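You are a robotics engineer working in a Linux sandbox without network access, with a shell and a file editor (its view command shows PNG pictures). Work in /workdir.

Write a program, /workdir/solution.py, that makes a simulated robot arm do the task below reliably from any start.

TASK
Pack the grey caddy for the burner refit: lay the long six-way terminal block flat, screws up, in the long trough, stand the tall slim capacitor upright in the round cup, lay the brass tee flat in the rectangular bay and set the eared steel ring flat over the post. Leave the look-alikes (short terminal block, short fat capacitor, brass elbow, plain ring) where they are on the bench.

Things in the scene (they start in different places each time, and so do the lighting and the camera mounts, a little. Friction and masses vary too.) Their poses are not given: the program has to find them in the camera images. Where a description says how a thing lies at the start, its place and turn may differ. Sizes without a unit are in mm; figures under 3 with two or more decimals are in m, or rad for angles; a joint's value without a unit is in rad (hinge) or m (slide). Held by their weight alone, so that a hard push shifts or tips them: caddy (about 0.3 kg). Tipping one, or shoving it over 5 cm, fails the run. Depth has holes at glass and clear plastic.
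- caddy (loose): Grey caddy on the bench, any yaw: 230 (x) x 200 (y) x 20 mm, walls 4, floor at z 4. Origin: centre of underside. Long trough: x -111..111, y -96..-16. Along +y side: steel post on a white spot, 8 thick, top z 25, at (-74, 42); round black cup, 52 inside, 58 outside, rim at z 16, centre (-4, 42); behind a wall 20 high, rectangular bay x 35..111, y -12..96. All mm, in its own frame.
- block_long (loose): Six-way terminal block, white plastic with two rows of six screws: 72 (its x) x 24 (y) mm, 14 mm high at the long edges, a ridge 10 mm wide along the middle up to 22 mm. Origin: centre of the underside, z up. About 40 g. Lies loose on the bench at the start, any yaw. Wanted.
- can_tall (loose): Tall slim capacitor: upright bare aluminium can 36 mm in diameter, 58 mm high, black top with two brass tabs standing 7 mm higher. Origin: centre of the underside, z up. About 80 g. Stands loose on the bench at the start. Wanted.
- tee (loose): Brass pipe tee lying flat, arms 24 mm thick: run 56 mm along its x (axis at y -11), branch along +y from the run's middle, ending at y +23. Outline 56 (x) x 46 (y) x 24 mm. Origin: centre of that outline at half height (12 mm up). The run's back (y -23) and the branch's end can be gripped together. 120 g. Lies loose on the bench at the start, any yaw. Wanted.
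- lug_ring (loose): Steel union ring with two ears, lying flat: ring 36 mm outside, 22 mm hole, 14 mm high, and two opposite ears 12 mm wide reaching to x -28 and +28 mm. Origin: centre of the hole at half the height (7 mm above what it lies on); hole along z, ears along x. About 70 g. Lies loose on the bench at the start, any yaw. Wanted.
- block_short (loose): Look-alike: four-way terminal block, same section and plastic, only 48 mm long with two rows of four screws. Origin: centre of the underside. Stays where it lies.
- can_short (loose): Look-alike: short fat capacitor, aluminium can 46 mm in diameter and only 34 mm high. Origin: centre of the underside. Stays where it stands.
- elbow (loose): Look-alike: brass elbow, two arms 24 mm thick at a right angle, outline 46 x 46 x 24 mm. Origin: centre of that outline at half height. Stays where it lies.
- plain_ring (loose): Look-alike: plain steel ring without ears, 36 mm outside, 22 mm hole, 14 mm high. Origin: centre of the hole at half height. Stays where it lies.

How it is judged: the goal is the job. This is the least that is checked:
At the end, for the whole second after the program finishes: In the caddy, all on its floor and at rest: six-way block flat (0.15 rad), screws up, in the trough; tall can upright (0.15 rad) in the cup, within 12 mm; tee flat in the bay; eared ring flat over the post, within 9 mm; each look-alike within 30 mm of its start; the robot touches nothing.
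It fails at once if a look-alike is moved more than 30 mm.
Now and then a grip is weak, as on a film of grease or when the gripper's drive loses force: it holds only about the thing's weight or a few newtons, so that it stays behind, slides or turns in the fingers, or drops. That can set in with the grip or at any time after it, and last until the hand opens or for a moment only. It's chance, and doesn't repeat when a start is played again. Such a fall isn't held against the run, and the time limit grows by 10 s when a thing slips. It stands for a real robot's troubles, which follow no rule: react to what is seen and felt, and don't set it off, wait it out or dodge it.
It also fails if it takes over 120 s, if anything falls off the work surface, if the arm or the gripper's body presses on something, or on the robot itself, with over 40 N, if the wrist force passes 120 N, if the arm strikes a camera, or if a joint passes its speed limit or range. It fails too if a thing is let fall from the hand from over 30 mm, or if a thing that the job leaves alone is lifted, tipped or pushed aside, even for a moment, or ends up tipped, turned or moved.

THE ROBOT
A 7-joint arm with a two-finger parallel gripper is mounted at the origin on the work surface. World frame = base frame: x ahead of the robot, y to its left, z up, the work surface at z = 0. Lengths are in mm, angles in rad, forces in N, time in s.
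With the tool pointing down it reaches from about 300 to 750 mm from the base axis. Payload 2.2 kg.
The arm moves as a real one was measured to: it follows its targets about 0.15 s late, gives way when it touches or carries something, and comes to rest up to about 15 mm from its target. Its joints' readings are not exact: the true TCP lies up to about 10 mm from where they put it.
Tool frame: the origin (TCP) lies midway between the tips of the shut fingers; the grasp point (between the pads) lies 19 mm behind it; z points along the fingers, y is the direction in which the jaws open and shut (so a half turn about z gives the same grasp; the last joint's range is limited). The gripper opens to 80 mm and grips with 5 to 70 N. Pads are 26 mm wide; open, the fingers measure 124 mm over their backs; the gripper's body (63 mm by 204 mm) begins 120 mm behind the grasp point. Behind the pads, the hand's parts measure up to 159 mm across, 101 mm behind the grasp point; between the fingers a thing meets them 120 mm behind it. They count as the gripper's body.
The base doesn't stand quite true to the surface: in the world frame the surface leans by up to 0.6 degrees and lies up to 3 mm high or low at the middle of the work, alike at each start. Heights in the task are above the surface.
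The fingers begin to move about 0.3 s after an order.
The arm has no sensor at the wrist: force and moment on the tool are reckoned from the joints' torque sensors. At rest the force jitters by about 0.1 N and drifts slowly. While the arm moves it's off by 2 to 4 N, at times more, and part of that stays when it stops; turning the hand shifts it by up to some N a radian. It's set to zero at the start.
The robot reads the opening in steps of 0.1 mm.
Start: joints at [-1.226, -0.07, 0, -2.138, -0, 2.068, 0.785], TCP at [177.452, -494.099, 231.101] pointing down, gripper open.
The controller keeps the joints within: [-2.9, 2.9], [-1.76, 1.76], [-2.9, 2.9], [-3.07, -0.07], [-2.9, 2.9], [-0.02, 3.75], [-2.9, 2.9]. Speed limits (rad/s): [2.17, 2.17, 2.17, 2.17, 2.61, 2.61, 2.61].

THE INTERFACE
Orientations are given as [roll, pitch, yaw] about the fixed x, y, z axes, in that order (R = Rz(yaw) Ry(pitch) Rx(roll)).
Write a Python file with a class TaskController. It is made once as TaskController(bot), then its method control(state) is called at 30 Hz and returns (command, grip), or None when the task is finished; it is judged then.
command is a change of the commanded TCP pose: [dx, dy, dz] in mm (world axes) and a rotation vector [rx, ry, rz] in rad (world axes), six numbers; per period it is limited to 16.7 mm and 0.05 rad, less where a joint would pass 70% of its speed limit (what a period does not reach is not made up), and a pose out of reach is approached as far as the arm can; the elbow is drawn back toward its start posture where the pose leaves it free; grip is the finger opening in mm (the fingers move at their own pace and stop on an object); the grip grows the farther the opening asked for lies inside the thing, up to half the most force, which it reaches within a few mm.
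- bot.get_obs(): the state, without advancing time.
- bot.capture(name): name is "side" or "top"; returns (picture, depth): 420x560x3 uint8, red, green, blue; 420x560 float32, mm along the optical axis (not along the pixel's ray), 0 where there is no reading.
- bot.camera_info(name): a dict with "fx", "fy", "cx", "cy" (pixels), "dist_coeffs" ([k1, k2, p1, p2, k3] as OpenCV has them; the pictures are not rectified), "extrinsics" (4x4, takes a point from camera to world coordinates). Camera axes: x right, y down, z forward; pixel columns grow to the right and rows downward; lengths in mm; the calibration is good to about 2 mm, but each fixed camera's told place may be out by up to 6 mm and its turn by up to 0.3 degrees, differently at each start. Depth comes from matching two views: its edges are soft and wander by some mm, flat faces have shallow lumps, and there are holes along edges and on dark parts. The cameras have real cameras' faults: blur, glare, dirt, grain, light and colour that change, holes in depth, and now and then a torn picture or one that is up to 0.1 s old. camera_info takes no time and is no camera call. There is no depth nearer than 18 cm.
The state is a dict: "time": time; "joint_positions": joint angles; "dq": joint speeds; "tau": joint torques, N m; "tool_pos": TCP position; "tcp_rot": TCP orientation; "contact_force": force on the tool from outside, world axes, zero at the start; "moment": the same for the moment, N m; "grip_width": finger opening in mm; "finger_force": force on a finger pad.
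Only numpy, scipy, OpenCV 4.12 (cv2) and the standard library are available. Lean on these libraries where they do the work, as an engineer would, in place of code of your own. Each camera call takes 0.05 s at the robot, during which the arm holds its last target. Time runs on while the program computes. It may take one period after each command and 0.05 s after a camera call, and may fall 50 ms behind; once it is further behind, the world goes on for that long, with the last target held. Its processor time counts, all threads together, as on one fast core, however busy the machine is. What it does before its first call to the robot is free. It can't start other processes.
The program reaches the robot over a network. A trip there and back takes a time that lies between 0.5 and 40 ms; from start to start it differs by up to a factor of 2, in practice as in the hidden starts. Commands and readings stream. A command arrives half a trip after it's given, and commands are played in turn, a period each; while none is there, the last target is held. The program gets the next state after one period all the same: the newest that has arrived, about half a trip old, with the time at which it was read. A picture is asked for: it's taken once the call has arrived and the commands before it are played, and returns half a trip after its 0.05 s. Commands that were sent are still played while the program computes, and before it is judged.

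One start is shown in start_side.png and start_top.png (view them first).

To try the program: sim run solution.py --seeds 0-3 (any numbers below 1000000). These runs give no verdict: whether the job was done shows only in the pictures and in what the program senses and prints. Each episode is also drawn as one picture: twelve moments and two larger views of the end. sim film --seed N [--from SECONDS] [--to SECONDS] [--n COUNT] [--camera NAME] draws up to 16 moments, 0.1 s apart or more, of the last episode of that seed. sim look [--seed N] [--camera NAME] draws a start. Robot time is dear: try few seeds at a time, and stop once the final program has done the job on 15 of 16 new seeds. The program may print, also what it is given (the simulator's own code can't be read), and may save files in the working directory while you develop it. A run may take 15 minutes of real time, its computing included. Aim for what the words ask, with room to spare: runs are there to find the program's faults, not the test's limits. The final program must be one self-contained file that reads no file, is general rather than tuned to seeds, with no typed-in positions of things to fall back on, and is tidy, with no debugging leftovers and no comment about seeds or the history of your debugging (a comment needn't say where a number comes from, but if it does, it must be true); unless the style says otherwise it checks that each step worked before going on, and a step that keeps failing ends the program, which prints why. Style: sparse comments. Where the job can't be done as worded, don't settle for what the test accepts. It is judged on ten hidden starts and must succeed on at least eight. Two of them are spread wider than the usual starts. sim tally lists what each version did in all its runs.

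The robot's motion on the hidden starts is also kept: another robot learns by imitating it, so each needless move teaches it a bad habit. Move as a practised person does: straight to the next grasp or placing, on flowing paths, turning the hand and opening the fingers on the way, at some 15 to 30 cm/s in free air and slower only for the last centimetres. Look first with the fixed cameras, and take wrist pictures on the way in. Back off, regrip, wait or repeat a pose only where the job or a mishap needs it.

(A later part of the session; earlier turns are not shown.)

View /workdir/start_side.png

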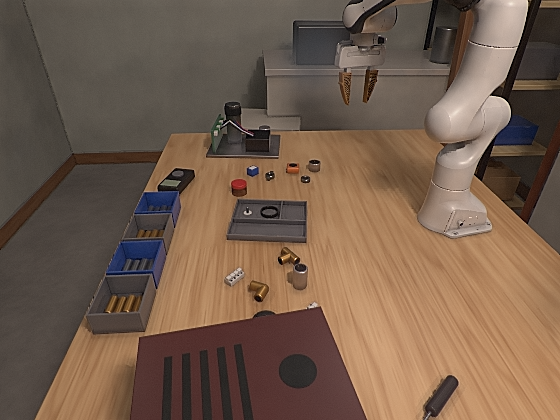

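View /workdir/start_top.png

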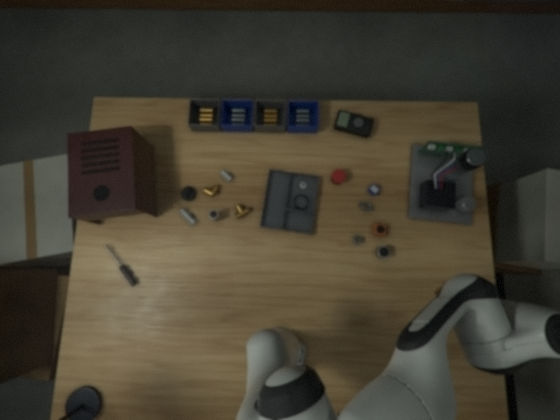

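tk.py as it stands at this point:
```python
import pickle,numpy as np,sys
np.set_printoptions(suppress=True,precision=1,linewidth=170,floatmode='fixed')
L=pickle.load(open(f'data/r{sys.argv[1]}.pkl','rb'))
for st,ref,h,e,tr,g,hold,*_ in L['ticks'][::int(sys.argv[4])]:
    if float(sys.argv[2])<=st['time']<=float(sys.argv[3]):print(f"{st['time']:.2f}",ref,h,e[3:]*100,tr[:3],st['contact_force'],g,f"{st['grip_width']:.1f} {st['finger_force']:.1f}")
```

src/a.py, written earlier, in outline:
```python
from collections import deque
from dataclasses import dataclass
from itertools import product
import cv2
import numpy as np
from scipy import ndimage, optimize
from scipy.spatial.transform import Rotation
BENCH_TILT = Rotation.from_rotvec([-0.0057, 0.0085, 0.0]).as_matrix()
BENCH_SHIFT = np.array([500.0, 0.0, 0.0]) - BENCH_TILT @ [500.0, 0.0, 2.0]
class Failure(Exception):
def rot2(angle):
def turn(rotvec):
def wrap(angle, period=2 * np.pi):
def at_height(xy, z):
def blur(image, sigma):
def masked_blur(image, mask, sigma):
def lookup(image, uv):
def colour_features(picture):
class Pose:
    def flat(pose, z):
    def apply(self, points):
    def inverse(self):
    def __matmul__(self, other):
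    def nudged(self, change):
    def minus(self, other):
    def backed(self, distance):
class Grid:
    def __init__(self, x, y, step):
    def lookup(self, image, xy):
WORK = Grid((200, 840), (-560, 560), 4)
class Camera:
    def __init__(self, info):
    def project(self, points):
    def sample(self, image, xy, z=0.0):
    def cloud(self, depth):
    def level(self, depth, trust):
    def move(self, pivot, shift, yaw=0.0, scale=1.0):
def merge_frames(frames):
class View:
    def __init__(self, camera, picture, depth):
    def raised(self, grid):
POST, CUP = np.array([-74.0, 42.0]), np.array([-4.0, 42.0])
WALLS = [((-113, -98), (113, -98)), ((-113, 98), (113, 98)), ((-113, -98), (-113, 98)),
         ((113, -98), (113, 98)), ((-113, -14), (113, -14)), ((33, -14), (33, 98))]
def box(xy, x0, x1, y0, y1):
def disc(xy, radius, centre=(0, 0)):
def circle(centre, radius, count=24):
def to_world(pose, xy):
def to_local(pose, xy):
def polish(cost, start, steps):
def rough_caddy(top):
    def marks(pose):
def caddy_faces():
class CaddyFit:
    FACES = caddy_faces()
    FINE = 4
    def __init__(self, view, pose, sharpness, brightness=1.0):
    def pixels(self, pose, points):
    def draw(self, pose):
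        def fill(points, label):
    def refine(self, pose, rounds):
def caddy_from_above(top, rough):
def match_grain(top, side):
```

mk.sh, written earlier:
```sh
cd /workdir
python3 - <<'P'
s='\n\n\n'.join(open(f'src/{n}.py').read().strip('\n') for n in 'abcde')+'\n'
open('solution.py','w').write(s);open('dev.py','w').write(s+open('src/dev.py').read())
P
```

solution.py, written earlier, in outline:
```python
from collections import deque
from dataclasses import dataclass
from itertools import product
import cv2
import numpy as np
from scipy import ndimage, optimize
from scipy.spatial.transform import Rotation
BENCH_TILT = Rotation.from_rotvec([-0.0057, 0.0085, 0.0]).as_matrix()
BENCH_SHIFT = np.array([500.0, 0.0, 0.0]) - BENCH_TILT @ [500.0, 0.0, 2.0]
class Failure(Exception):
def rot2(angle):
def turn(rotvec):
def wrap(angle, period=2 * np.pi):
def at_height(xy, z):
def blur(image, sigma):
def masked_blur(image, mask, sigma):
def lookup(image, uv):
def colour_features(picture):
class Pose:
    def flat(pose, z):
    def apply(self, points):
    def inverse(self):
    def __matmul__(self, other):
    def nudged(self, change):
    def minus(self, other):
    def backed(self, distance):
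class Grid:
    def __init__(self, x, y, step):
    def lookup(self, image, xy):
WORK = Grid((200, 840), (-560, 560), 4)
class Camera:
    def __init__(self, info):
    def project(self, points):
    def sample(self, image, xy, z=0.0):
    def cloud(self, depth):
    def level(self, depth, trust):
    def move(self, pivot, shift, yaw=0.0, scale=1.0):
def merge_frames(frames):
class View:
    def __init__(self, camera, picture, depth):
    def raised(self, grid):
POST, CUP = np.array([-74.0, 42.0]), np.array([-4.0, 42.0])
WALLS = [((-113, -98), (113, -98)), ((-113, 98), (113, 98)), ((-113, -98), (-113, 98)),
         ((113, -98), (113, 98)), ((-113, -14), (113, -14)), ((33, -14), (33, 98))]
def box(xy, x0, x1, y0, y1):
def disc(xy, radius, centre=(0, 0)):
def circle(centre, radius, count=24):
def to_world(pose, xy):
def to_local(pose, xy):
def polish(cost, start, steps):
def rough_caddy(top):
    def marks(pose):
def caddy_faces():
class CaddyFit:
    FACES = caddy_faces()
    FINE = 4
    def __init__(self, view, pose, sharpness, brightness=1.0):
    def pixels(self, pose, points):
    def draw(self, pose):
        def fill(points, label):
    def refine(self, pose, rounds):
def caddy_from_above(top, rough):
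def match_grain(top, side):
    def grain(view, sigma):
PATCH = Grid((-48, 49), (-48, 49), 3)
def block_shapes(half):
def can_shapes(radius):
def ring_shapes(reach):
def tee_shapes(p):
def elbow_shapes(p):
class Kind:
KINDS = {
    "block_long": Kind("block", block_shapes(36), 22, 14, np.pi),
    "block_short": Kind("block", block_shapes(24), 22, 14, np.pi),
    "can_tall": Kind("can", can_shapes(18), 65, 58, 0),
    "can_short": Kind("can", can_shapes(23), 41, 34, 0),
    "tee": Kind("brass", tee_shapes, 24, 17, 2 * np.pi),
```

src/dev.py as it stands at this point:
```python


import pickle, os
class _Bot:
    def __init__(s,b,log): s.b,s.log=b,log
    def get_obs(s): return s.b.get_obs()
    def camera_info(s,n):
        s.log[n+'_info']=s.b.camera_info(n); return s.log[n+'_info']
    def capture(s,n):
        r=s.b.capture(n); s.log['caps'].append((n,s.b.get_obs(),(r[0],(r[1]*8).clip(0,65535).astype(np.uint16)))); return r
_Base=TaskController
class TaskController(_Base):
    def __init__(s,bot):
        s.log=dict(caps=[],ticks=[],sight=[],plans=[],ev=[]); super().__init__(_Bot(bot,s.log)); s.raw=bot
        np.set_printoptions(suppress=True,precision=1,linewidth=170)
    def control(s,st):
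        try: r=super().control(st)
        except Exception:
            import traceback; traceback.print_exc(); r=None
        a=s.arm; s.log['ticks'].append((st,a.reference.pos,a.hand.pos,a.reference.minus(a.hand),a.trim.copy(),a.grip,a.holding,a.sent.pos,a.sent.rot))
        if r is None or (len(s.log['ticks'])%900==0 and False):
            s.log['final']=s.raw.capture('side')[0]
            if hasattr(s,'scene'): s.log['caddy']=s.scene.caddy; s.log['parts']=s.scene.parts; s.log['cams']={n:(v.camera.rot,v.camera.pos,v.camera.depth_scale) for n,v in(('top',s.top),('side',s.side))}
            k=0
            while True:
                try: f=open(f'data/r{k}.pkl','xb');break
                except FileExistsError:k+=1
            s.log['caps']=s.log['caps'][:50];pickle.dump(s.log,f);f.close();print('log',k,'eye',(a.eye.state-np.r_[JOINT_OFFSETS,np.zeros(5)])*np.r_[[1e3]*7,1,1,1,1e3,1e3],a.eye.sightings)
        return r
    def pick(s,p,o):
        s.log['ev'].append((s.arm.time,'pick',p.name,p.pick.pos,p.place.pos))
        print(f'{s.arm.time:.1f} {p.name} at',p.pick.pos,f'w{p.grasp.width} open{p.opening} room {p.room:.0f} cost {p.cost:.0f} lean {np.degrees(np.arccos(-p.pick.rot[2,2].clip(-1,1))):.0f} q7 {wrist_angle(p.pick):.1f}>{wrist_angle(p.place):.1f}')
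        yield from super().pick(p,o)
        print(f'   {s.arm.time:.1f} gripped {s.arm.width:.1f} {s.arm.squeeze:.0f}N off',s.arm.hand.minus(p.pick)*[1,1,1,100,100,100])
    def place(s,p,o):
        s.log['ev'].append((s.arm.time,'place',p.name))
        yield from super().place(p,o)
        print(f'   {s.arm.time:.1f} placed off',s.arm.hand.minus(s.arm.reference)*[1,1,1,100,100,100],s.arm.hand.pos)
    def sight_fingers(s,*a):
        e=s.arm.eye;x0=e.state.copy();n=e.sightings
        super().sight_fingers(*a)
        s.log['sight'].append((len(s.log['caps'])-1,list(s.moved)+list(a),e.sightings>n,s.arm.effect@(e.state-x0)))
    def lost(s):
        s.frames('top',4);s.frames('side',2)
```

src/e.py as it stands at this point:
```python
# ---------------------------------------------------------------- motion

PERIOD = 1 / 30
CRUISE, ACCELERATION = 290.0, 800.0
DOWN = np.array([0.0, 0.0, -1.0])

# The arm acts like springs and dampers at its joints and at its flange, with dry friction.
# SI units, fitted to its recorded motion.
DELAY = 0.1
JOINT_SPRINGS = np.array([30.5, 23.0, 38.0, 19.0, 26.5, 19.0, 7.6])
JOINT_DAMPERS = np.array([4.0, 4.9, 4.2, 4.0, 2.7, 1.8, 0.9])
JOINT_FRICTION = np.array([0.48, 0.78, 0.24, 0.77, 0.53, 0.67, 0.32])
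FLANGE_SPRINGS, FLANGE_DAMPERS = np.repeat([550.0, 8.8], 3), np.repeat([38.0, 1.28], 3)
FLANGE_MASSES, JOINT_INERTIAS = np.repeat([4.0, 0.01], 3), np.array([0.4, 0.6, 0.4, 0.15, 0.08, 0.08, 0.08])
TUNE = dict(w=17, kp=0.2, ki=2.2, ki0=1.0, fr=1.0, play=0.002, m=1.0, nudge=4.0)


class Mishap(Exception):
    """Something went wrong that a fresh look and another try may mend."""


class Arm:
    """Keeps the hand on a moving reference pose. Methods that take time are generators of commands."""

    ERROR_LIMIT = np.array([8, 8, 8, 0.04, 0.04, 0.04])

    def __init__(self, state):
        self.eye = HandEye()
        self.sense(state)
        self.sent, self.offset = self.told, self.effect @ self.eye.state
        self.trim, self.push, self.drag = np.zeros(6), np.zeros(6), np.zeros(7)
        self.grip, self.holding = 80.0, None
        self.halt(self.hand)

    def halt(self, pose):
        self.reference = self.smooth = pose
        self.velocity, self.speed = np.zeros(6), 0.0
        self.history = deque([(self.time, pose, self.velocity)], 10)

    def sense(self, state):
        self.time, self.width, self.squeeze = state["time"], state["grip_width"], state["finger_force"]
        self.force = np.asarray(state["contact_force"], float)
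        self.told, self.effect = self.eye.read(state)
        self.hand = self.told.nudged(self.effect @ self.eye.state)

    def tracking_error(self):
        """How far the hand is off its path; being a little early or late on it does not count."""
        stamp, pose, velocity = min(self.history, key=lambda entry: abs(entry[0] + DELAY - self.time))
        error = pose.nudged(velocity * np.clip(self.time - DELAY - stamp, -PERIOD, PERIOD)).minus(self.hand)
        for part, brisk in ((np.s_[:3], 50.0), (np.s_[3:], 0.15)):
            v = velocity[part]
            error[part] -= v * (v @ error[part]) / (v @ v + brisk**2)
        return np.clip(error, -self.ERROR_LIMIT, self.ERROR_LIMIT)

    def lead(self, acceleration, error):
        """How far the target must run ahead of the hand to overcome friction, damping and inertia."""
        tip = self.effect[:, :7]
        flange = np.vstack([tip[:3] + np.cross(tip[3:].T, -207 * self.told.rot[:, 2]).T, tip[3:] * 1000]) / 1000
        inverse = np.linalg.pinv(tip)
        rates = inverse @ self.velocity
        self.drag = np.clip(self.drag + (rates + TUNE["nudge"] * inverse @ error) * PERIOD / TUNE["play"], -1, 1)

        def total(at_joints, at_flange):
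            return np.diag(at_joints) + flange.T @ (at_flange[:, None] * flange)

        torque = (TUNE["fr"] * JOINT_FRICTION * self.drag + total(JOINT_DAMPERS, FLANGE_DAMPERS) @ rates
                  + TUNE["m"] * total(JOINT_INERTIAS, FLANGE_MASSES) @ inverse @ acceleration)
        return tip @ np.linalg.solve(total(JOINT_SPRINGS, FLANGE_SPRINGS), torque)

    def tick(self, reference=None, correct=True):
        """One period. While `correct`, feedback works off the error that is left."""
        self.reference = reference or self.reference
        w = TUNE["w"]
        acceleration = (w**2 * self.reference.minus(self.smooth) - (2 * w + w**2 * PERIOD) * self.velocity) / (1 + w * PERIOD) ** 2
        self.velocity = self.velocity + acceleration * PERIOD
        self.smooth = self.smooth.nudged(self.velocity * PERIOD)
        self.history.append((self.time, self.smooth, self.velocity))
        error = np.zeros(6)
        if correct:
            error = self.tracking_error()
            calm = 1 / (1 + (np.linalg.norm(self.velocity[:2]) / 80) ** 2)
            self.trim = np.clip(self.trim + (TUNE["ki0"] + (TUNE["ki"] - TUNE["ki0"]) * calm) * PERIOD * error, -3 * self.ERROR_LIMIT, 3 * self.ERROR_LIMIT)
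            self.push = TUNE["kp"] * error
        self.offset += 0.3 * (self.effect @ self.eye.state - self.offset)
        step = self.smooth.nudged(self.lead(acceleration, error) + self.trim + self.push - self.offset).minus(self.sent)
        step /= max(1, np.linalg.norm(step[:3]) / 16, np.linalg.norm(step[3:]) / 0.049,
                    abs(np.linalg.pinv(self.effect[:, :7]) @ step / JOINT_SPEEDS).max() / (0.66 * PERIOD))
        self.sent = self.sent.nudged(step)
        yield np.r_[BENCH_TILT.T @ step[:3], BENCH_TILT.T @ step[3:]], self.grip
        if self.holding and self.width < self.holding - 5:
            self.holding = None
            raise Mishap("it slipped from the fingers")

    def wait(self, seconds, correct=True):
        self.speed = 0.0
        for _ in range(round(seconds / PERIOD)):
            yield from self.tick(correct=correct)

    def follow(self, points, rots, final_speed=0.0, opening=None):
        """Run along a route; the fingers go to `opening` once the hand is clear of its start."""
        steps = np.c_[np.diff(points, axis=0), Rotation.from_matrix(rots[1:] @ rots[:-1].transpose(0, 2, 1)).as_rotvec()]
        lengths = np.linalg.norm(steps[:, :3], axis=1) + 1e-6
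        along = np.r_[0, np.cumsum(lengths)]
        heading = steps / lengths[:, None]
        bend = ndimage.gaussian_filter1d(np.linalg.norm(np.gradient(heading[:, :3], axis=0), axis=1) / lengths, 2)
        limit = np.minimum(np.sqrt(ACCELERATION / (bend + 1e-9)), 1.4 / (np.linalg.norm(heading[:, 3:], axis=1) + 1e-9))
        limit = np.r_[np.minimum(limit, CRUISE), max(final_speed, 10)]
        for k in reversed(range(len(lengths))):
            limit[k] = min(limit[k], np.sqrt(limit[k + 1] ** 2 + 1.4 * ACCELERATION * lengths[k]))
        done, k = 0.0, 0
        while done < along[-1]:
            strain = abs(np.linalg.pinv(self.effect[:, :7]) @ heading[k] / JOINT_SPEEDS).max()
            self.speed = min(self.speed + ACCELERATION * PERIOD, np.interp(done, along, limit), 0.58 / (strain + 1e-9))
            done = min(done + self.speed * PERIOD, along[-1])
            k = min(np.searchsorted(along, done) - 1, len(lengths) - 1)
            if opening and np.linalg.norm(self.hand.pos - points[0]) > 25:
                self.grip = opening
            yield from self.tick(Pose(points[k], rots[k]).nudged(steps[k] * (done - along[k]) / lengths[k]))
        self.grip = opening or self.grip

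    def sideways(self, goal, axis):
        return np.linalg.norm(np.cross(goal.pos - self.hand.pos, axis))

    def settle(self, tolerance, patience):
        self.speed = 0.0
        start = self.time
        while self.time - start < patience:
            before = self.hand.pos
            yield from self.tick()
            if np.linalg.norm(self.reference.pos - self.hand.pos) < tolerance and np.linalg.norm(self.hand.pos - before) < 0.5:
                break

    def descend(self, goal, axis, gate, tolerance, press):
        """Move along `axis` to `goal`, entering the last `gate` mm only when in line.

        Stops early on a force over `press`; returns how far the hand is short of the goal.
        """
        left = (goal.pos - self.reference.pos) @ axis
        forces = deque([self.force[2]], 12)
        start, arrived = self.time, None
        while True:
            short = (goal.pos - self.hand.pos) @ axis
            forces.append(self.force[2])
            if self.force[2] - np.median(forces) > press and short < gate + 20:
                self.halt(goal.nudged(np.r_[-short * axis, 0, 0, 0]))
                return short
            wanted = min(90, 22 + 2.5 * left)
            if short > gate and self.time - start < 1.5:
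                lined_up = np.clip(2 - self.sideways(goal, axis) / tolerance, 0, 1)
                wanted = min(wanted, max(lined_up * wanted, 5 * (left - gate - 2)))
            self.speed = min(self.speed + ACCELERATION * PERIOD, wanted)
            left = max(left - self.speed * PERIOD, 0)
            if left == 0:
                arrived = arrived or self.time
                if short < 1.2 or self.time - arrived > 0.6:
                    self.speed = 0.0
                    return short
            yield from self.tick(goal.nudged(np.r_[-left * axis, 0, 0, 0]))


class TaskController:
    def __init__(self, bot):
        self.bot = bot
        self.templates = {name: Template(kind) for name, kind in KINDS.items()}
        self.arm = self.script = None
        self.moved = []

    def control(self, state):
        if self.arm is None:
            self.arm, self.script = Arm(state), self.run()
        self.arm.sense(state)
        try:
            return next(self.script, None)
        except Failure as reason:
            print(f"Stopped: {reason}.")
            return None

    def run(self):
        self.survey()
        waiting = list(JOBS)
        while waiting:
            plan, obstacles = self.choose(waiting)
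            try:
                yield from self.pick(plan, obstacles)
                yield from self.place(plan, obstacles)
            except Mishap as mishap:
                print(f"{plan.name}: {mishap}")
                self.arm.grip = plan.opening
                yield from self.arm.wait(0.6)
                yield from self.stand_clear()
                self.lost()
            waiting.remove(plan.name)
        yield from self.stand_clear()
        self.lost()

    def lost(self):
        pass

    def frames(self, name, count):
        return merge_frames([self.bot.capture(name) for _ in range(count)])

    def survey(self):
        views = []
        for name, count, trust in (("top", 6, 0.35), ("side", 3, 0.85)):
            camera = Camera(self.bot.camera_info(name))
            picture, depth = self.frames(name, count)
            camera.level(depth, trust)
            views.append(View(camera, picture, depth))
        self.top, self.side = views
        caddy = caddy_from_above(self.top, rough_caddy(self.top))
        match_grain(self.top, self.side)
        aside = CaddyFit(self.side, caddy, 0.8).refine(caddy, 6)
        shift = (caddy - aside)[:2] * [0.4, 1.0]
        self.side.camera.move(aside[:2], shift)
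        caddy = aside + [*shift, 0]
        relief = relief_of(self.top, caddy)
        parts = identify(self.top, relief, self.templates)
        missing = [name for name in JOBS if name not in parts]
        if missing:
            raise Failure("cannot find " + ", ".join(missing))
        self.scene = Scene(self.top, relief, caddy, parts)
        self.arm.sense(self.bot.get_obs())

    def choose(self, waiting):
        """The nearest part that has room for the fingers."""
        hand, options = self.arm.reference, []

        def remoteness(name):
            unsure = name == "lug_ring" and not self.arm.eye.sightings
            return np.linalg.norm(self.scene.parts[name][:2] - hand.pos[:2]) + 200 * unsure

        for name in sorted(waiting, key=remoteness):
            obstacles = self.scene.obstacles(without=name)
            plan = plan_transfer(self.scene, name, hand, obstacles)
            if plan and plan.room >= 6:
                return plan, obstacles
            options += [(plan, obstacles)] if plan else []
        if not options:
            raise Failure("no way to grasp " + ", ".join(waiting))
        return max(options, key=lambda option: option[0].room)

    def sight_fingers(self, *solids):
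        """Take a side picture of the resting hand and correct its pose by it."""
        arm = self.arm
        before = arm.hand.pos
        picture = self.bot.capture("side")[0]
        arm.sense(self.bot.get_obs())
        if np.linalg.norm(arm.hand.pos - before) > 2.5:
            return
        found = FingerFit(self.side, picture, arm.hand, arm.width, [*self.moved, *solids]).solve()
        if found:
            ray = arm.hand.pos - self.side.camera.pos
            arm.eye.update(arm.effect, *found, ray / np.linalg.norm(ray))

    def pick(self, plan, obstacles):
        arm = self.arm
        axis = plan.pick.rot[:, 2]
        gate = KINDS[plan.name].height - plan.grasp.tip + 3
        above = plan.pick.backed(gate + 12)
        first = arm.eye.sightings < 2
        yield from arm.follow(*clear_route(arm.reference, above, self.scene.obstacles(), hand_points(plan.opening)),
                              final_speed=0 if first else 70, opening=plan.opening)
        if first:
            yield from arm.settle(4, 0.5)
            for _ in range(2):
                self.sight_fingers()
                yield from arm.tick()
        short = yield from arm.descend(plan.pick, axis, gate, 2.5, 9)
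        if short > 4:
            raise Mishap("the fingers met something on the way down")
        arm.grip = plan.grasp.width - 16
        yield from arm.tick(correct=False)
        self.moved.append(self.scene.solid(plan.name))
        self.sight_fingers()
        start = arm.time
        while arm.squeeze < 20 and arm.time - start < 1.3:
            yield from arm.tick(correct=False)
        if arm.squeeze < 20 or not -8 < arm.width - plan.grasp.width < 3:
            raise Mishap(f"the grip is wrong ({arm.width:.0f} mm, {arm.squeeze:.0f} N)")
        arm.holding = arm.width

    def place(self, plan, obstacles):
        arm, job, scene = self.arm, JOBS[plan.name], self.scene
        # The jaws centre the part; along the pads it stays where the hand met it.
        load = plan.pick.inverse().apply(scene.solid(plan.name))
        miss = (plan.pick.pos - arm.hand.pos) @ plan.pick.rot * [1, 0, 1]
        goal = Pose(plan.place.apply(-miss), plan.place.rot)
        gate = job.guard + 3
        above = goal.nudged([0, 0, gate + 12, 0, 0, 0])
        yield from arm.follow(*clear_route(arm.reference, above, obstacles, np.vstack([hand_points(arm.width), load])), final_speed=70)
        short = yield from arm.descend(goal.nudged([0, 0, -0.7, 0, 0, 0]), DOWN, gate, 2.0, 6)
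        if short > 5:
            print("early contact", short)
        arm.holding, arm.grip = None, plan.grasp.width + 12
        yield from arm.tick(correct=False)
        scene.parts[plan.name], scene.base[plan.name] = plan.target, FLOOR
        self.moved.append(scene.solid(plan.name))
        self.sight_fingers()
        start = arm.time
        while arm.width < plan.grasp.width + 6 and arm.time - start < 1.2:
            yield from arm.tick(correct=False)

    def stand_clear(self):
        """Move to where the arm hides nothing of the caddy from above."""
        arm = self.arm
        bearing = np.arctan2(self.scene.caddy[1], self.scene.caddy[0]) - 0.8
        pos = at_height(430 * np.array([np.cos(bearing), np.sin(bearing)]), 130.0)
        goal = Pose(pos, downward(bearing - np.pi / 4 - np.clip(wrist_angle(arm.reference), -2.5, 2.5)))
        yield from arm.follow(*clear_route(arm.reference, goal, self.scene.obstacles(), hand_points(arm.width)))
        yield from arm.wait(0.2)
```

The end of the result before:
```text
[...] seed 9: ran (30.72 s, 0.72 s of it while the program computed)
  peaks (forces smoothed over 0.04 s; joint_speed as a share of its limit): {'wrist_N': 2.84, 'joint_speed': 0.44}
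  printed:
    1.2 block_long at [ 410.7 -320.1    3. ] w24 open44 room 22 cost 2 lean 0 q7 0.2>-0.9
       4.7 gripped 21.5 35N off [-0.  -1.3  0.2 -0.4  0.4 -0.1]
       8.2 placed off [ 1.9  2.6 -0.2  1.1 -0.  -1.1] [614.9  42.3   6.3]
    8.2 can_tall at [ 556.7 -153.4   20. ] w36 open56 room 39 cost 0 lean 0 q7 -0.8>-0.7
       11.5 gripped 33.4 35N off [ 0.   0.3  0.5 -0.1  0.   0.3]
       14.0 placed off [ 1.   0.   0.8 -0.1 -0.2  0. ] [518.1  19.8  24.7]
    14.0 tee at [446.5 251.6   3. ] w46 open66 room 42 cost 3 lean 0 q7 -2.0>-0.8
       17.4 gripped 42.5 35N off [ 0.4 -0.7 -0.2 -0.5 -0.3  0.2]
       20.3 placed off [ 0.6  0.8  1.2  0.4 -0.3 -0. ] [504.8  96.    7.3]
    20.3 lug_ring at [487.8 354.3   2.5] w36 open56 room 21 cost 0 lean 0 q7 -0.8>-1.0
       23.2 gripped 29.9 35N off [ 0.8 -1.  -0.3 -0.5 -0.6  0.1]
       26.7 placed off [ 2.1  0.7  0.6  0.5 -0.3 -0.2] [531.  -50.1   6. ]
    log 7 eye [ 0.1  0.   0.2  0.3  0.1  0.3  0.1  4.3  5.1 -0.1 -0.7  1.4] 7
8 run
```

```bash
cd /workdir; export OMP_NUM_THREADS=1 OPENBLAS_NUM_THREADS=1; cat > end.py <<'E'
from solution import *
import pickle,sys
def load(k):
    L=pickle.load(open(f'data/r{k}.pkl','rb'));L['caps']=[(n,st,(f[0],f[1].astype(np.float32)/8)) for n,st,f in L['caps']];C={}
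    for n in('top','side'):
        c=C[n]=Camera(L[n+'_info']);c.rot,c.pos,c.depth_scale=L['cams'][n]
    return L,C
if __name__=='__main__':
  T=[]
  for k in eval(sys.argv[1]):
    L,C=load(k);p=L['caddy'];c=C['side'];q=c.project(at_height(p[:2],15.));F=np.linalg.norm(c.pos-at_height(p[:2],0.))/c.focal[0]*1.55;M=np.array([[F,0,240-F*q[0]],[0,F,165-F*q[1]]])
    im=cv2.warpAffine(L['final'][...,::-1].copy(),M,(480,320),flags=cv2.INTER_CUBIC);im=np.clip(im*(125/np.median(im)),0,255).astype(np.uint8)
    for P in(at_height(circle(POST,18,8),18.),at_height([POST],25.),at_height(circle(CUP,18,8),62.)):
        for q in c.project(at_height(to_world(p,P[:,:2]),P[:,2])):cv2.circle(im,tuple((M@np.r_[q,1]).round().astype(int).tolist()),1,(0,255,0),-1)
    cv2.putText(im,str(k),(5,20),0,.7,(255,255,255),2);T.append(im)
  while len(T)%4:T.append(T[0]*0)
  cv2.imwrite('o.png',np.vstack([np.hstack(T[i:i+4]) for i in range(0,len(T),4)]))
E
python3 end.py "range(8)"; cat > lat.py <<'E'
import pickle,sys,numpy as np
np.set_printoptions(suppress=True,precision=1,linewidth=170,floatmode='fixed')
M=[]
for k in eval(sys.argv[1]):
    L=pickle.load(open(f'data/r{k}.pkl','rb'));T=L['ticks'];t=np.array([a[0]['time'] for a in T]);tr=np.array([a[2] for a in T]);ref=np.array([a[1] for a in T])
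    for e in L['ev'][1:]:
        i=np.searchsorted(t,e[0]);h=tr[:,2]-tr[i,2];lat=np.linalg.norm(tr[:,:2]-ref[i-1,:2],axis=1);j0=i-np.argmax(h[:i][::-1]>22);j1=i+np.argmax(h[i:]>15);j2=i+np.argmax(h[i:]>25)
        M.append([lat[j0:i].max(),lat[i-1],np.linalg.norm(tr[i:j1,:2]-tr[i,:2],axis=1).max(),np.linalg.norm(tr[i:j2,:2]-tr[i,:2],axis=1).max()])
    print(k,[(s[3][:2].round(1).tolist() if s[2] else None) for s in L['sight']])
print(np.mean(M,0),np.max(M,0))
E
python3 lat.py "range(8)"; python3 tk.py 6 23.5 30 2
```

View /workdir/o.png

```text
0 [[-3.0, -0.4], [-0.1, -0.6], [-0.2, 0.0], [-0.6, -0.5], [0.9, -0.4], [-0.3, -0.4], [0.6, 0.4], None, [0.8, -0.4], [-0.3, -0.2]]
1 [[1.9, 2.4], [0.2, 0.9], [0.1, -0.2], [-0.0, 0.5], [-0.2, 0.1], None, [1.0, 1.6], [-0.1, -0.1], [1.0, -0.1], [0.0, 0.0]]
2 [[-1.6, -1.3], [0.1, -0.8], [-0.0, -0.2], None, [-0.1, 0.3], [-0.0, -0.0], [-0.3, -0.2], None, None, [-0.2, 0.0]]
3 [[-4.1, 1.1], [-0.1, 0.1], [-0.3, 0.2], None, [2.2, -0.6], [-0.5, 0.4], [-0.1, 1.4], [-0.6, -0.3], None, [-0.3, 0.8]]
4 [[-2.0, -1.4], [-0.0, -0.6], [-0.0, -0.6], [-0.5, 0.9], None, [-1.2, 1.2], None, [-0.6, 3.3], [0.1, -0.4], [-0.0, -0.2]]
5 [[-0.6, -1.4], [0.2, -0.6], [0.3, -0.2], [0.4, -1.0], [1.1, -1.2], [-0.0, 0.3], [0.1, 0.2], [-0.1, 0.1], [-0.1, 0.1], [0.0, -0.0]]
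6 [[-5.0, -1.5], [-0.3, -0.7], None, [-0.9, 5.3], [-0.8, -0.9], [-0.0, -0.5], None, [-0.2, -0.0], [0.6, -0.1], [-0.3, 0.2]]
7 [[2.5, 0.5], [0.6, 0.4], None, [2.0, 3.0], [0.0, 0.4], [-0.1, 0.5], None, [0.0, -0.0], None, [0.1, 0.5]]
[2.2 1.2 1.7 2.3] [5.6 3.7 5.5 6.5]
23.56 [ 519.6 -345.5   78.0] [ 538.5 -295.3   79.9] [  0.2   0.4 -29.9] [-0.5 -1.1  1.6] [-2.8  2.1 -0.2] 56 55.9 0.0
23.62 [ 512.3 -363.3   77.4] [ 532.7 -311.0   79.7] [  0.2   0.3 -29.8] [-0.4 -1.1  1.4] [-1.6  1.2 -0.0] 56 55.9 0.0
23.69 [ 505.0 -381.0   75.3] [ 526.5 -327.3   79.2] [  0.3   0.3 -28.9] [-0.4 -1.1  1.3] [-1.0  2.1 -1.2] 56 55.9 0.0
23.76 [ 498.3 -397.4   71.3] [ 519.9 -344.2   78.6] [  0.3   0.2 -26.8] [-0.4 -1.1  1.3] [-0.5  1.4  0.3] 56 55.9 0.0
23.82 [ 492.9 -410.6   65.3] [ 512.8 -361.7   77.5] [  0.4   0.1 -23.3] [-0.4 -1.1  1.2] [-0.9  1.6 -0.4] 56 55.9 0.0
23.89 [ 489.0 -420.1   57.5] [ 505.5 -379.0   75.4] [  0.3   0.1 -19.1] [-0.3 -1.1  1.1] [-2.2  1.6  0.0] 56 55.9 0.0
23.96 [ 486.6 -426.0   48.3] [ 498.9 -394.7   71.6] [  0.2   0.1 -15.1] [-0.3 -1.1  0.9] [-2.6  0.3  0.3] 56 55.9 0.0
24.02 [ 485.5 -428.7   38.5] [ 492.9 -407.5   65.8] [ -0.0  -0.0 -10.5] [-0.2 -1.0  0.8] [-3.2 -1.0  0.1] 56 55.9 0.0
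24.09 [ 485.3 -429.1   30.9] [ 488.3 -417.1   58.3] [-0.2 -0.2 -6.0] [ 0.1 -0.9  0.5] [-1.4  0.4  1.3] 56 55.9 0.0
24.16 [ 485.3 -429.1   27.3] [ 486.0 -424.2   49.4] [ 0.1 -0.3 -2.9] [ 0.3 -0.7  0.3] [-0.6  0.4  1.4] 56 55.9 0.0
24.23 [ 485.3 -429.1   22.2] [ 485.4 -427.7   39.8] [ 0.4 -0.3 -1.4] [ 0.5 -0.4  0.2] [-2.0  0.6  0.4] 56 55.9 0.0
24.29 [ 485.3 -429.1   17.7] [ 485.7 -429.0   31.6] [ 0.6 -0.3 -0.7] [ 0.6 -0.2  0.2] [-1.2  1.5  0.5] 56 55.9 0.0
24.36 [ 485.3 -429.1   13.8] [ 486.4 -429.2   25.7] [ 0.7 -0.2 -0.4] [ 0.5 -0.1  0.3] [-1.3  0.7  0.3] 56 55.9 0.0
24.43 [ 485.3 -429.1   10.6] [ 487.1 -429.2   21.1] [ 0.5  0.0 -0.4] [ 0.3 -0.1  0.4] [-1.3 -0.0 -0.4] 56 55.9 0.0
24.49 [ 485.3 -429.1    7.9] [ 487.4 -429.3   17.3] [ 0.2  0.3 -0.2] [ 0.0 -0.0  0.6] [-1.3 -0.7 -0.0] 56 55.9 0.0
24.56 [ 485.3 -429.1    5.7] [ 487.2 -429.6   14.0] [-0.1  0.6  0.1] [-0.3  0.1  0.7] [-1.6  0.4  0.5] 56 55.9 0.0
24.62 [ 485.3 -429.1    3.7] [ 486.9 -429.8   11.1] [-0.4  0.9  0.4] [-0.5  0.2  0.8] [-2.2  0.5  0.8] 56 55.9 0.0
24.69 [ 485.3 -429.1    2.5] [ 486.8 -429.7    8.5] [-0.6  1.1  0.5] [-0.7  0.3  0.8] [-1.6 -0.1  1.5] 56 55.9 0.0
24.76 [ 485.3 -429.1    2.5] [ 486.6 -429.4    6.2] [-0.7  1.0  0.3] [-0.9  0.3  0.9] [-1.3  0.3  1.0] 56 55.9 0.0
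24.82 [ 485.3 -429.1    2.5] [ 485.8 -429.8    4.3] [-0.4  0.6 -0.4] [-1.0  0.4  0.9] [-1.2  0.3  1.0] 56 55.9 0.0
24.89 [ 485.3 -429.1    2.5] [ 483.6 -431.0    2.7] [ 0.6 -0.7 -0.5] [-1.0  0.4  0.9] [0.1 0.3 0.8] 20 55.9 0.0
25.02 [ 485.3 -429.1    2.5] [ 484.0 -431.3    2.5] [ 0.9 -1.0 -0.3] [-1.0  0.4  0.9] [0.5 0.1 1.9] 20 55.9 0.0
25.08 [ 485.3 -429.1    2.5] [ 484.0 -431.3    2.5] [ 1.0 -1.2 -0.2] [-1.0  0.4  0.9] [-0.1  0.1  2.0] 20 55.9 0.0
25.15 [ 485.3 -429.1    2.5] [ 484.1 -431.3    2.5] [ 1.2 -1.3 -0.2] [-1.0  0.4  0.9] [-0.1  0.3  2.0] 20 55.9 0.0
25.22 [ 485.3 -429.1    2.5] [ 484.2 -431.3    2.3] [ 1.2 -1.3 -0.2] [-1.0  0.4  0.9] [-0.1  0.2  1.9] 20 53.8 0.0
25.28 [ 485.3 -429.1    2.5] [ 484.2 -431.3    2.0] [ 1.3 -1.3 -0.3] [-1.0  0.4  0.9] [-0.1  0.5  2.0] 20 48.3 0.0
25.35 [ 485.3 -429.1    2.5] [ 484.1 -431.4    1.6] [ 1.3 -1.3 -0.3] [-1.0  0.4  0.9] [0.1 0.6 2.4] 20 42.0 0.0
25.42 [ 485.3 -429.1    2.5] [ 484.0 -431.6    1.3] [ 1.2 -1.3 -0.3] [-1.0  0.4  0.9] [-0.0  0.5  2.5] 20 35.3 0.0
25.48 [ 485.3 -429.1    5.2] [ 483.9 -431.7    1.1] [ 1.2 -1.3 -0.2] [-0.8  0.8  1.1] [-0.7  1.6  7.2] 20 31.9 35.0
25.55 [ 485.3 -429.1   11.4] [ 484.0 -431.7    1.1] [ 1.2 -1.3 -0.3] [-0.6  1.2  1.3] [-1.5  0.3  6.2] 20 31.9 35.0
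25.62 [ 485.3 -429.1   21.2] [ 485.0 -431.0    1.4] [ 0.8 -0.8 -0.1] [-0.5  1.5  1.6] [-0.9 -0.0  0.9] 20 31.9 35.0
25.68 [ 485.3 -429.1   34.5] [ 486.4 -429.8    3.1] [ 0.2 -0.1  0.1] [-0.6  1.7  1.9] [-0.1  0.6 -0.6] 20 31.9 35.0
25.75 [ 485.3 -429.1   50.4] [ 487.1 -429.0    8.2] [-0.6  0.5  0.4] [-0.9  1.7  2.0] [-1.2  0.0 -2.3] 20 31.9 35.0
25.82 [ 485.6 -428.4   64.2] [ 486.9 -429.5   17.9] [-0.8  0.7  0.2] [-1.1  1.7  2.1] [-0.7  1.2 -2.7] 20 31.9 35.0
25.88 [ 486.8 -424.8   74.9] [ 486.1 -430.3   31.9] [-0.4  0.3 -0.0] [-1.3  1.9  2.2] [-0.9 -0.1 -2.6] 20 31.9 35.0
25.95 [ 489.1 -418.0   83.6] [ 485.6 -429.8   47.8] [-0.1 -0.1  2.1] [-1.3  2.0  2.2] [-2.2  0.6 -0.9] 20 31.9 35.0
26.02 [ 492.5 -407.9   90.7] [ 485.2 -427.9   62.7] [-0.1 -0.3  4.8] [-1.2  2.2  2.1] [-1.7 -0.2 -0.1] 20 31.9 35.0
26.08 [ 497.3 -393.8   96.3] [ 485.6 -423.5   74.5] [-0.2 -0.4  7.8] [-1.0  2.3  2.0] [-1.8 -0.4  0.3] 20 31.9 35.0
26.15 [ 503.2 -376.1  100.1] [ 487.4 -416.1   83.0] [-0.4 -0.5 11.2] [-0.8  2.4  1.9] [-3.2 -0.3  0.0] 20 31.9 35.0
26.22 [ 509.4 -357.9  101.8] [ 491.1 -405.3   88.9] [-0.5 -0.5 14.3] [-0.7  2.4  1.8] [-2.3 -0.7 -0.9] 20 31.9 35.0
26.28 [ 515.5 -339.6  102.1] [ 496.4 -390.7   93.2] [-0.6 -0.5 16.7] [-0.5  2.3  1.8] [-2.6 -0.8 -0.1] 20 31.9 35.0
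26.35 [ 521.7 -321.2  102.1] [ 502.1 -373.4   96.4] [-0.7 -0.7 18.6] [-0.4  2.3  1.9] [-1.7 -0.1  0.3] 20 31.9 35.0
26.42 [ 527.9 -302.9  102.1] [ 508.4 -356.3   98.8] [-0.4 -0.6 20.2] [-0.3  2.2  2.0] [-1.7  0.2 -1.3] 20 31.9 35.0
26.48 [ 534.1 -284.6  102.1] [ 514.6 -339.6  100.2] [-0.0 -0.3 21.6] [-0.3  2.2  2.0] [-1.0 -0.1  0.5] 20 31.9 35.0
26.55 [ 540.3 -266.3  102.1] [ 520.4 -322.5  101.0] [ 0.1 -0.1 22.8] [-0.2  2.1  2.1] [-2.0  0.5 -1.1] 20 31.9 35.0
26.62 [ 546.4 -248.0  102.1] [ 526.1 -304.9  101.5] [ 0.2 -0.0 23.9] [-0.1  2.1  2.1] [-1.8 -1.1  0.2] 20 31.9 35.0
26.68 [ 552.6 -229.6  102.1] [ 532.0 -287.0  101.9] [ 0.1  0.0 24.7] [-0.0  2.1  2.1] [-1.1  0.2 -1.3] 20 31.9 35.0
26.75 [ 558.8 -211.3  102.1] [ 538.1 -268.7  102.2] [ 0.1  0.1 25.4] [0.0 2.1 2.1] [-2.0  0.1 -0.9] 20 31.9 35.0
26.82 [ 565.0 -193.0  102.1] [ 544.4 -250.1  102.4] [ 0.0  0.1 25.9] [0.1 2.0 2.1] [-2.4  0.8 -1.2] 20 31.9 35.0
26.88 [ 571.2 -174.7  102.1] [ 550.8 -231.6  102.4] [-0.0  0.2 26.3] [0.2 2.0 2.1] [-1.6 -1.2  0.5] 20 31.9 35.0
26.95 [ 577.3 -156.4  102.1] [ 557.0 -213.1  102.4] [-0.1  0.2 26.5] [0.3 2.0 2.1] [-3.8 -0.3 -0.7] 20 31.9 35.0
27.02 [ 583.5 -138.1  102.1] [ 563.3 -194.8  102.3] [-0.1  0.2 26.6] [0.3 1.9 2.1] [-2.5  0.3 -0.7] 20 31.9 35.0
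27.08 [ 589.7 -119.7  102.1] [ 569.3 -176.5  102.3] [-0.1  0.2 26.5] [0.4 1.9 2.0] [-3.0 -0.6 -0.1] 20 31.9 35.0
27.15 [ 595.9 -101.4  102.1] [ 574.9 -158.1  102.5] [-0.1  0.2 26.2] [0.5 1.9 2.0] [-2.0  0.1 -0.1] 20 31.9 35.0
27.22 [602.1 -83.1 102.1] [ 580.0 -139.5  102.8] [-0.1  0.3 25.8] [0.7 1.8 2.0] [-2.9 -1.1 -1.6] 20 31.9 35.0
27.28 [608.2 -64.8 102.1] [ 586.4 -121.1  103.5] [-0.1  0.5 25.1] [0.9 1.7 1.9] [-2.7 -1.2 -0.5] 20 31.9 35.0
27.35 [614.4 -46.5 102.1] [ 593.0 -102.5  103.9] [-0.1  0.3 24.3] [1.1 1.7 1.8] [-2.3 -0.3 -0.6] 20 31.9 35.0
27.42 [620.6 -28.1 102.1] [599.8 -84.2 103.9] [-0.2  0.2 23.4] [1.2 1.6 1.6] [-3.8 -0.7 -0.7] 20 31.9 35.0
27.48 [626.8  -9.8 102.1] [606.4 -66.0 103.4] [-0.2  0.0 22.4] [1.3 1.6 1.5] [-3.9 -0.8 -0.8] 20 31.9 35.0
27.55 [633.0   8.5 101.4] [612.9 -47.8 102.7] [-0.3 -0.0 21.2] [1.4 1.5 1.5] [-3.1 -1.9 -0.5] 20 31.9 35.0
27.62 [639.1  26.7  99.2] [619.2 -29.6 102.0] [-0.3 -0.1 19.8] [1.4 1.5 1.5] [-3.4 -0.5 -0.2] 20 31.9 35.0
27.68 [644.6  43.1  94.9] [625.4 -11.4 101.6] [-0.3 -0.1 18.0] [1.5 1.5 1.5] [-4.0 -1.2  0.2] 20 31.9 35.0
27.75 [649.1  56.3  88.7] [631.6   6.8 100.9] [-0.3 -0.2 15.5] [1.5 1.5 1.5] [-3.1 -1.9  0.5] 20 31.9 35.0
27.82 [652.2  65.6  80.7] [637.4  24.6  99.1] [-0.3 -0.2 12.7] [1.6 1.4 1.4] [-3.1 -1.6  1.3] 20 31.9 35.0
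27.88 [654.1  71.2  71.3] [642.7  40.5  95.3] [-0.2 -0.2 10.1] [1.6 1.3 1.2] [-3.6 -0.6  1.6] 20 31.9 35.0
27.95 [655.0  73.7  60.2] [646.6  53.5  89.2] [-0.1 -0.4  6.9] [1.7 1.2 1.0] [-2.7 -0.1  0.5] 20 31.9 35.0
28.02 [655.0  73.9  50.1] [649.9  63.0  81.2] [-0.1 -0.5  4.0] [1.8 1.0 0.8] [-3.2 -0.4  0.8] 20 31.9 35.0
28.08 [655.0  73.9  42.6] [652.5  69.3  71.4] [-0.3 -0.4  2.0] [1.9 0.7 0.7] [-3.6 -0.8  0.7] 20 31.9 35.0
28.15 [655.0  73.9  38.1] [654.2  72.3  60.5] [-0.5 -0.3  1.0] [1.8 0.5 0.6] [-3.2 -0.0  0.4] 20 31.9 35.0
28.22 [655.0  73.9  32.1] [655.2  73.0  50.2] [-0.6 -0.2  0.6] [1.8 0.4 0.6] [-3.2  0.2 -0.8] 20 31.9 35.0
28.28 [655.0  73.9  26.3] [656.0  73.0  42.3] [-0.6 -0.1  0.6] [1.6 0.4 0.8] [-3.1 -0.6 -0.2] 20 31.9 35.0
28.35 [655.0  73.9  21.4] [656.5  72.8  36.4] [-0.4  0.1  0.5] [1.4 0.6 0.9] [-2.9 -0.8  0.2] 20 31.9 35.0
28.42 [655.0  73.9  17.3] [656.7  73.1  31.2] [-0.1  0.1  0.4] [1.2 0.7 1.0] [-3.0 -0.9 -0.2] 20 31.9 35.0
28.48 [655.0  73.9  13.9] [656.5  73.9  26.4] [0.2 0.2 0.1] [0.9 0.7 1.1] [-3.5 -0.6  0.8] 20 31.9 35.0
28.55 [655.0  73.9  10.9] [656.2  74.5  21.9] [ 0.4  0.2 -0.1] [0.7 0.6 1.1] [-3.6  0.1  0.2] 20 31.9 35.0
28.62 [655.0  73.9   8.5] [656.0  74.5  17.7] [ 0.6  0.2 -0.2] [0.6 0.5 1.2] [-3.0  0.4  0.1] 20 31.9 35.0
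28.68 [655.0  73.9   6.4] [655.8  73.9  14.0] [ 0.7  0.2 -0.2] [0.5 0.5 1.3] [-3.4  0.2 -0.3] 20 31.9 35.0
28.75 [655.0  73.9   4.7] [655.8  73.0  11.0] [ 0.8  0.3 -0.1] [0.4 0.6 1.4] [-3.6 -0.1 -0.7] 20 31.9 35.0
28.82 [655.0  73.9   4.4] [655.8  72.3   8.5] [0.8 0.3 0.0] [0.2 0.8 1.5] [-3.5  0.2 -0.8] 20 31.9 35.0
28.88 [655.0  73.9   4.4] [655.7  72.6   6.5] [0.5 0.2 0.3] [0.1 1.0 1.6] [-3.4 -0.3 -0.4] 20 31.9 35.0
28.95 [655.0  73.9   4.4] [655.3  74.1   5.1] [-0.1  0.1  0.3] [0.1 1.1 1.7] [-4.1 -1.7  3.6] 48 31.9 35.0
29.08 [655.0  73.9   4.4] [655.3  76.2   5.1] [-1.1  0.1 -0.1] [0.1 1.1 1.7] [-2.9 -1.1  0.8] 48 31.9 35.0
29.15 [655.0  73.9   4.4] [655.3  76.5   5.1] [-1.3  0.0 -0.2] [0.1 1.1 1.7] [-2.6 -1.2  0.7] 48 31.9 35.0
29.22 [655.0  73.9   4.4] [655.3  76.5   5.0] [-1.4  0.0 -0.2] [0.1 1.1 1.7] [-2.8 -0.9  1.2] 48 31.9 35.0
29.28 [655.0  73.9   4.4] [655.3  76.5   5.0] [-1.5  0.0 -0.1] [0.1 1.1 1.7] [-2.9 -0.8  0.3] 48 32.8 8.7
29.35 [655.0  73.9   4.4] [655.2  76.5   4.9] [-1.6 -0.0 -0.1] [0.1 1.1 1.7] [-2.5 -0.9 -0.2] 48 37.4 0.0
29.42 [655.0  73.9   5.3] [655.1  76.5   4.7] [-1.7 -0.1 -0.1] [0.1 0.9 1.7] [-2.5 -0.8 -0.4] 48 43.6 0.0
29.48 [655.0  73.9   9.8] [654.9  76.6   4.5] [-1.7 -0.1 -0.0] [0.1 0.5 1.7] [-2.3 -0.7 -0.4] 48 46.9 0.0
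29.55 [655.0  73.9  17.8] [654.8  76.1   4.2] [-1.4 -0.2 -0.1] [0.1 0.1 1.7] [-2.5 -0.3  0.1] 48 47.8 0.0
29.62 [655.0  73.9  29.3] [655.0  74.1   4.1] [-0.6 -0.1 -0.2] [0.2 0.0 2.0] [-3.7 -0.6 -0.9] 48 47.9 0.0
29.68 [655.0  73.9  44.4] [655.3  72.9   6.7] [ 0.3  0.0 -0.4] [0.1 0.1 2.2] [-4.8 -0.5 -2.7] 48 48.0 0.0
29.75 [655.0  73.9  63.0] [655.7  72.7  14.0] [ 0.9  0.2 -0.7] [0.0 0.3 2.3] [-3.9 -1.0 -1.9] 48 48.0 0.0
29.82 [655.0  73.9  82.2] [655.9  73.7  26.2] [ 0.9  0.3 -0.4] [-0.1  0.4  2.4] [-2.9 -0.4 -2.1] 48 48.0 0.0
29.88 [655.0  73.9  99.3] [655.7  74.5  42.5] [0.4 0.3 0.3] [-0.2  0.3  2.4] [-3.6 -1.5 -2.9] 48 48.0 0.0
29.95 [654.8  73.7 113.8] [654.8  74.7  61.6] [0.0 0.2 0.3] [-0.2  0.2  2.4] [-2.9 -0.6  0.3] 48 48.0 0.0
```

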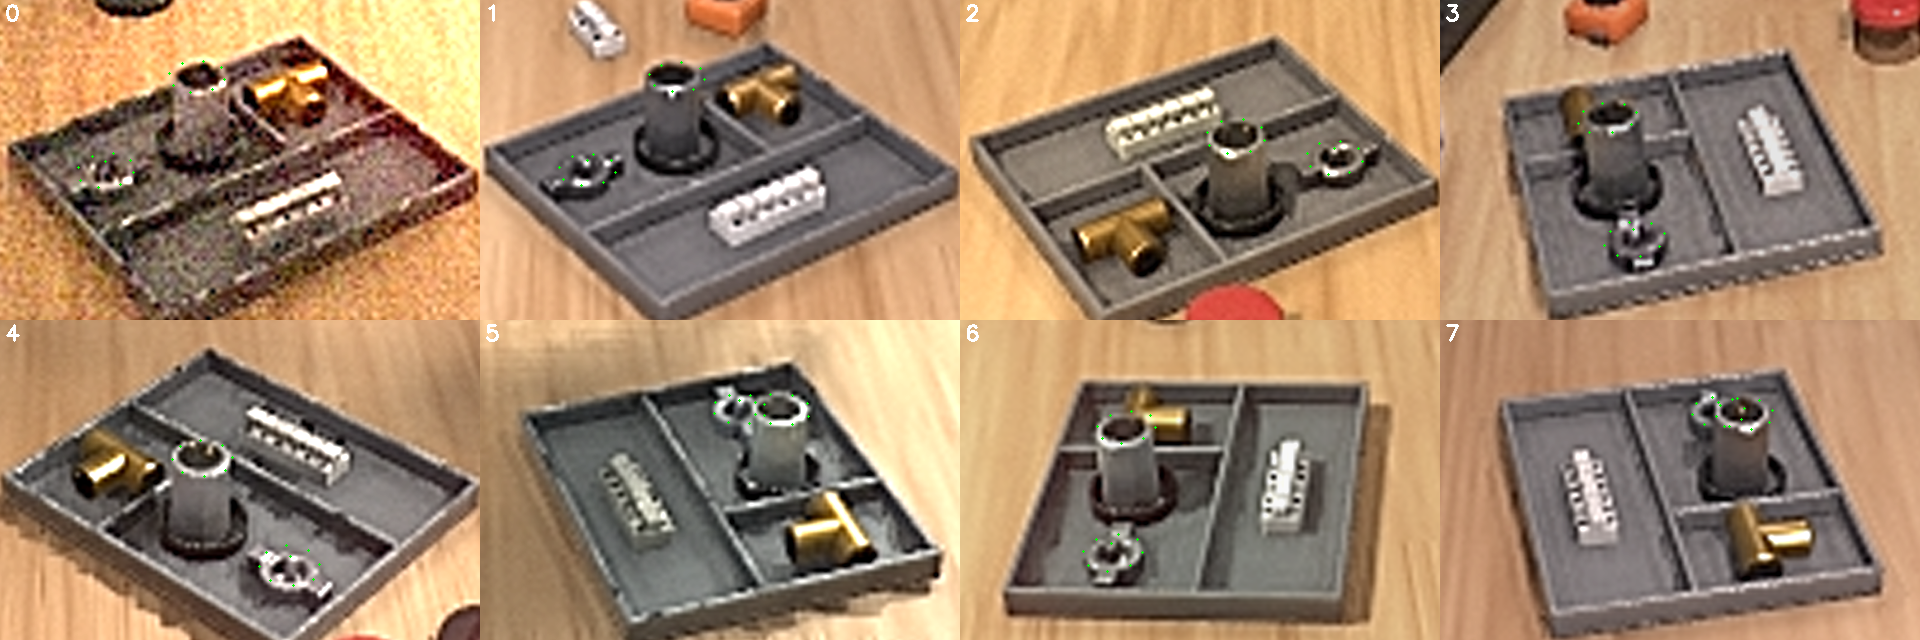

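```bash
cd /workdir; export OMP_NUM_THREADS=1 OPENBLAS_NUM_THREADS=1; python3 - <<'E'
s=open('src/e.py').read()
s=s.replace('np.clip(self.drag + (rates','np.clip(TUNE["leak"] * self.drag + (rates').replace("nudge=4.0)","nudge=2.0, leak=0.85)")
open('src/e.py','w').write(s)
E
sh mk.sh; cat dev.py - > touch.py <<'E'
_Dev=TaskController
class TaskController(_Dev):
    def run(s):
        s.survey();a=s.arm;o=s.scene.obstacles();s.log['touch']=[];a.grip=30
        for xy,jaw in[((330,-380),0),((660,-380),0.8),((500,-150),1.5),((700,-60),2.2),((690,180),0),((620,370),0),((330,330),1.5),((320,60),.7)]:
            best=None
            for d in sorted(product(range(-60,61,10),repeat=2),key=np.linalg.norm):
                g=Pose(at_height(np.add(xy,d),0.),downward(jaw))
                if abs(wrist_angle(g))>2:g=Pose(g.pos,downward(jaw+np.pi))
                if o.clearance(g.apply(hand_points(30)))>25 and not overreach(g):best=g;break
            if not best:continue
            yield from a.follow(*clear_route(a.reference,g.backed(40),o,hand_points(30)))
            yield from a.wait(.3);s.sight_fingers()
            yield from a.descend(g.backed(5),DOWN,5,2,9)
            yield from a.wait(.1);f0=a.force[2];z=5;rec=[]
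            while a.force[2]-f0<7 and z>-12:
                z-=.3;yield from a.tick(g.backed(z),correct=False);rec.append((a.hand.pos[2],a.force[2]-f0))
            rec=np.array(rec);print(g.pos,rec[-9:].T);s.log['touch'].append(s.raw.get_obs());a.halt(a.hand);s.sight_fingers()
E
sim run touch.py --seeds 8-8
```

```text
seed 8: ran (40.41 s, 0.62 s of it while the program computed)
  peaks (forces smoothed over 0.04 s; joint_speed as a share of its limit): {'wrist_N': 10.41, 'joint_speed': 0.57}
  printed:
    [ 330. -380.    0.] [[-0.5 -0.5 -0.6 -0.6 -0.6 -0.6 -0.6 -0.7 -0.7]
     [ 4.7  5.   5.3  5.6  6.   6.2  6.5  7.   7.3]]
    [ 660. -380.    0.] [[-0.7 -0.7 -0.8 -0.8 -0.8 -0.8 -0.9 -0.9 -0.9]
     [ 5.1  5.4  5.6  5.8  6.1  6.4  6.7  7.   7.1]]
    [ 440. -180.    0.] [[-0.4 -0.5 -0.5 -0.5 -0.5 -0.5 -0.6 -0.6 -0.6]
     [ 4.5  4.9  5.1  5.4  5.6  6.1  6.5  6.7  7.1]]
    [700. -60.   0.] [[-0.8 -0.8 -0.8 -0.9 -0.9 -0.9 -0.9 -0.9 -1. ]
     [ 5.1  5.4  5.6  6.1  6.2  6.5  6.8  6.9  7.1]]
    [700. 170.   0.] [[-0.7 -0.7 -0.7 -0.8 -0.8 -0.8 -0.8 -0.8 -0.9]
     [ 5.6  5.8  6.1  6.3  6.4  6.6  6.8  7.   7.2]]
    [560. 420.   0.] [[-0.6 -0.6 -0.7 -0.7 -0.7 -0.7 -0.7 -0.7 -0.8]
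     [ 5.3  5.6  5.7  6.1  6.3  6.5  6.7  6.9  7.4]]
    [310. 350.   0.] [[-0.3 -0.4 -0.4 -0.4 -0.5 -0.5 -0.5 -0.5 -0.5]
     [ 4.3  4.5  5.   5.4  5.7  6.2  6.2  6.6  7. ]]
    [290.  60.   0.] [[ 0.1  0.   0.   0.  -0.  -0.  -0.  -0.  -0.1]
     [ 4.5  5.8  6.1  6.1  6.2  6.2  6.5  6.8  7.5]]
    log 8 eye [-0.7 -0.2 -0.8 -0.3 -0.1 -0.2  0.1  1.7 -2.7  0.  -1.8  0. ] 15
seed 8 drawn, picture: /workdir/pics/film_52_8.png
1 run
```

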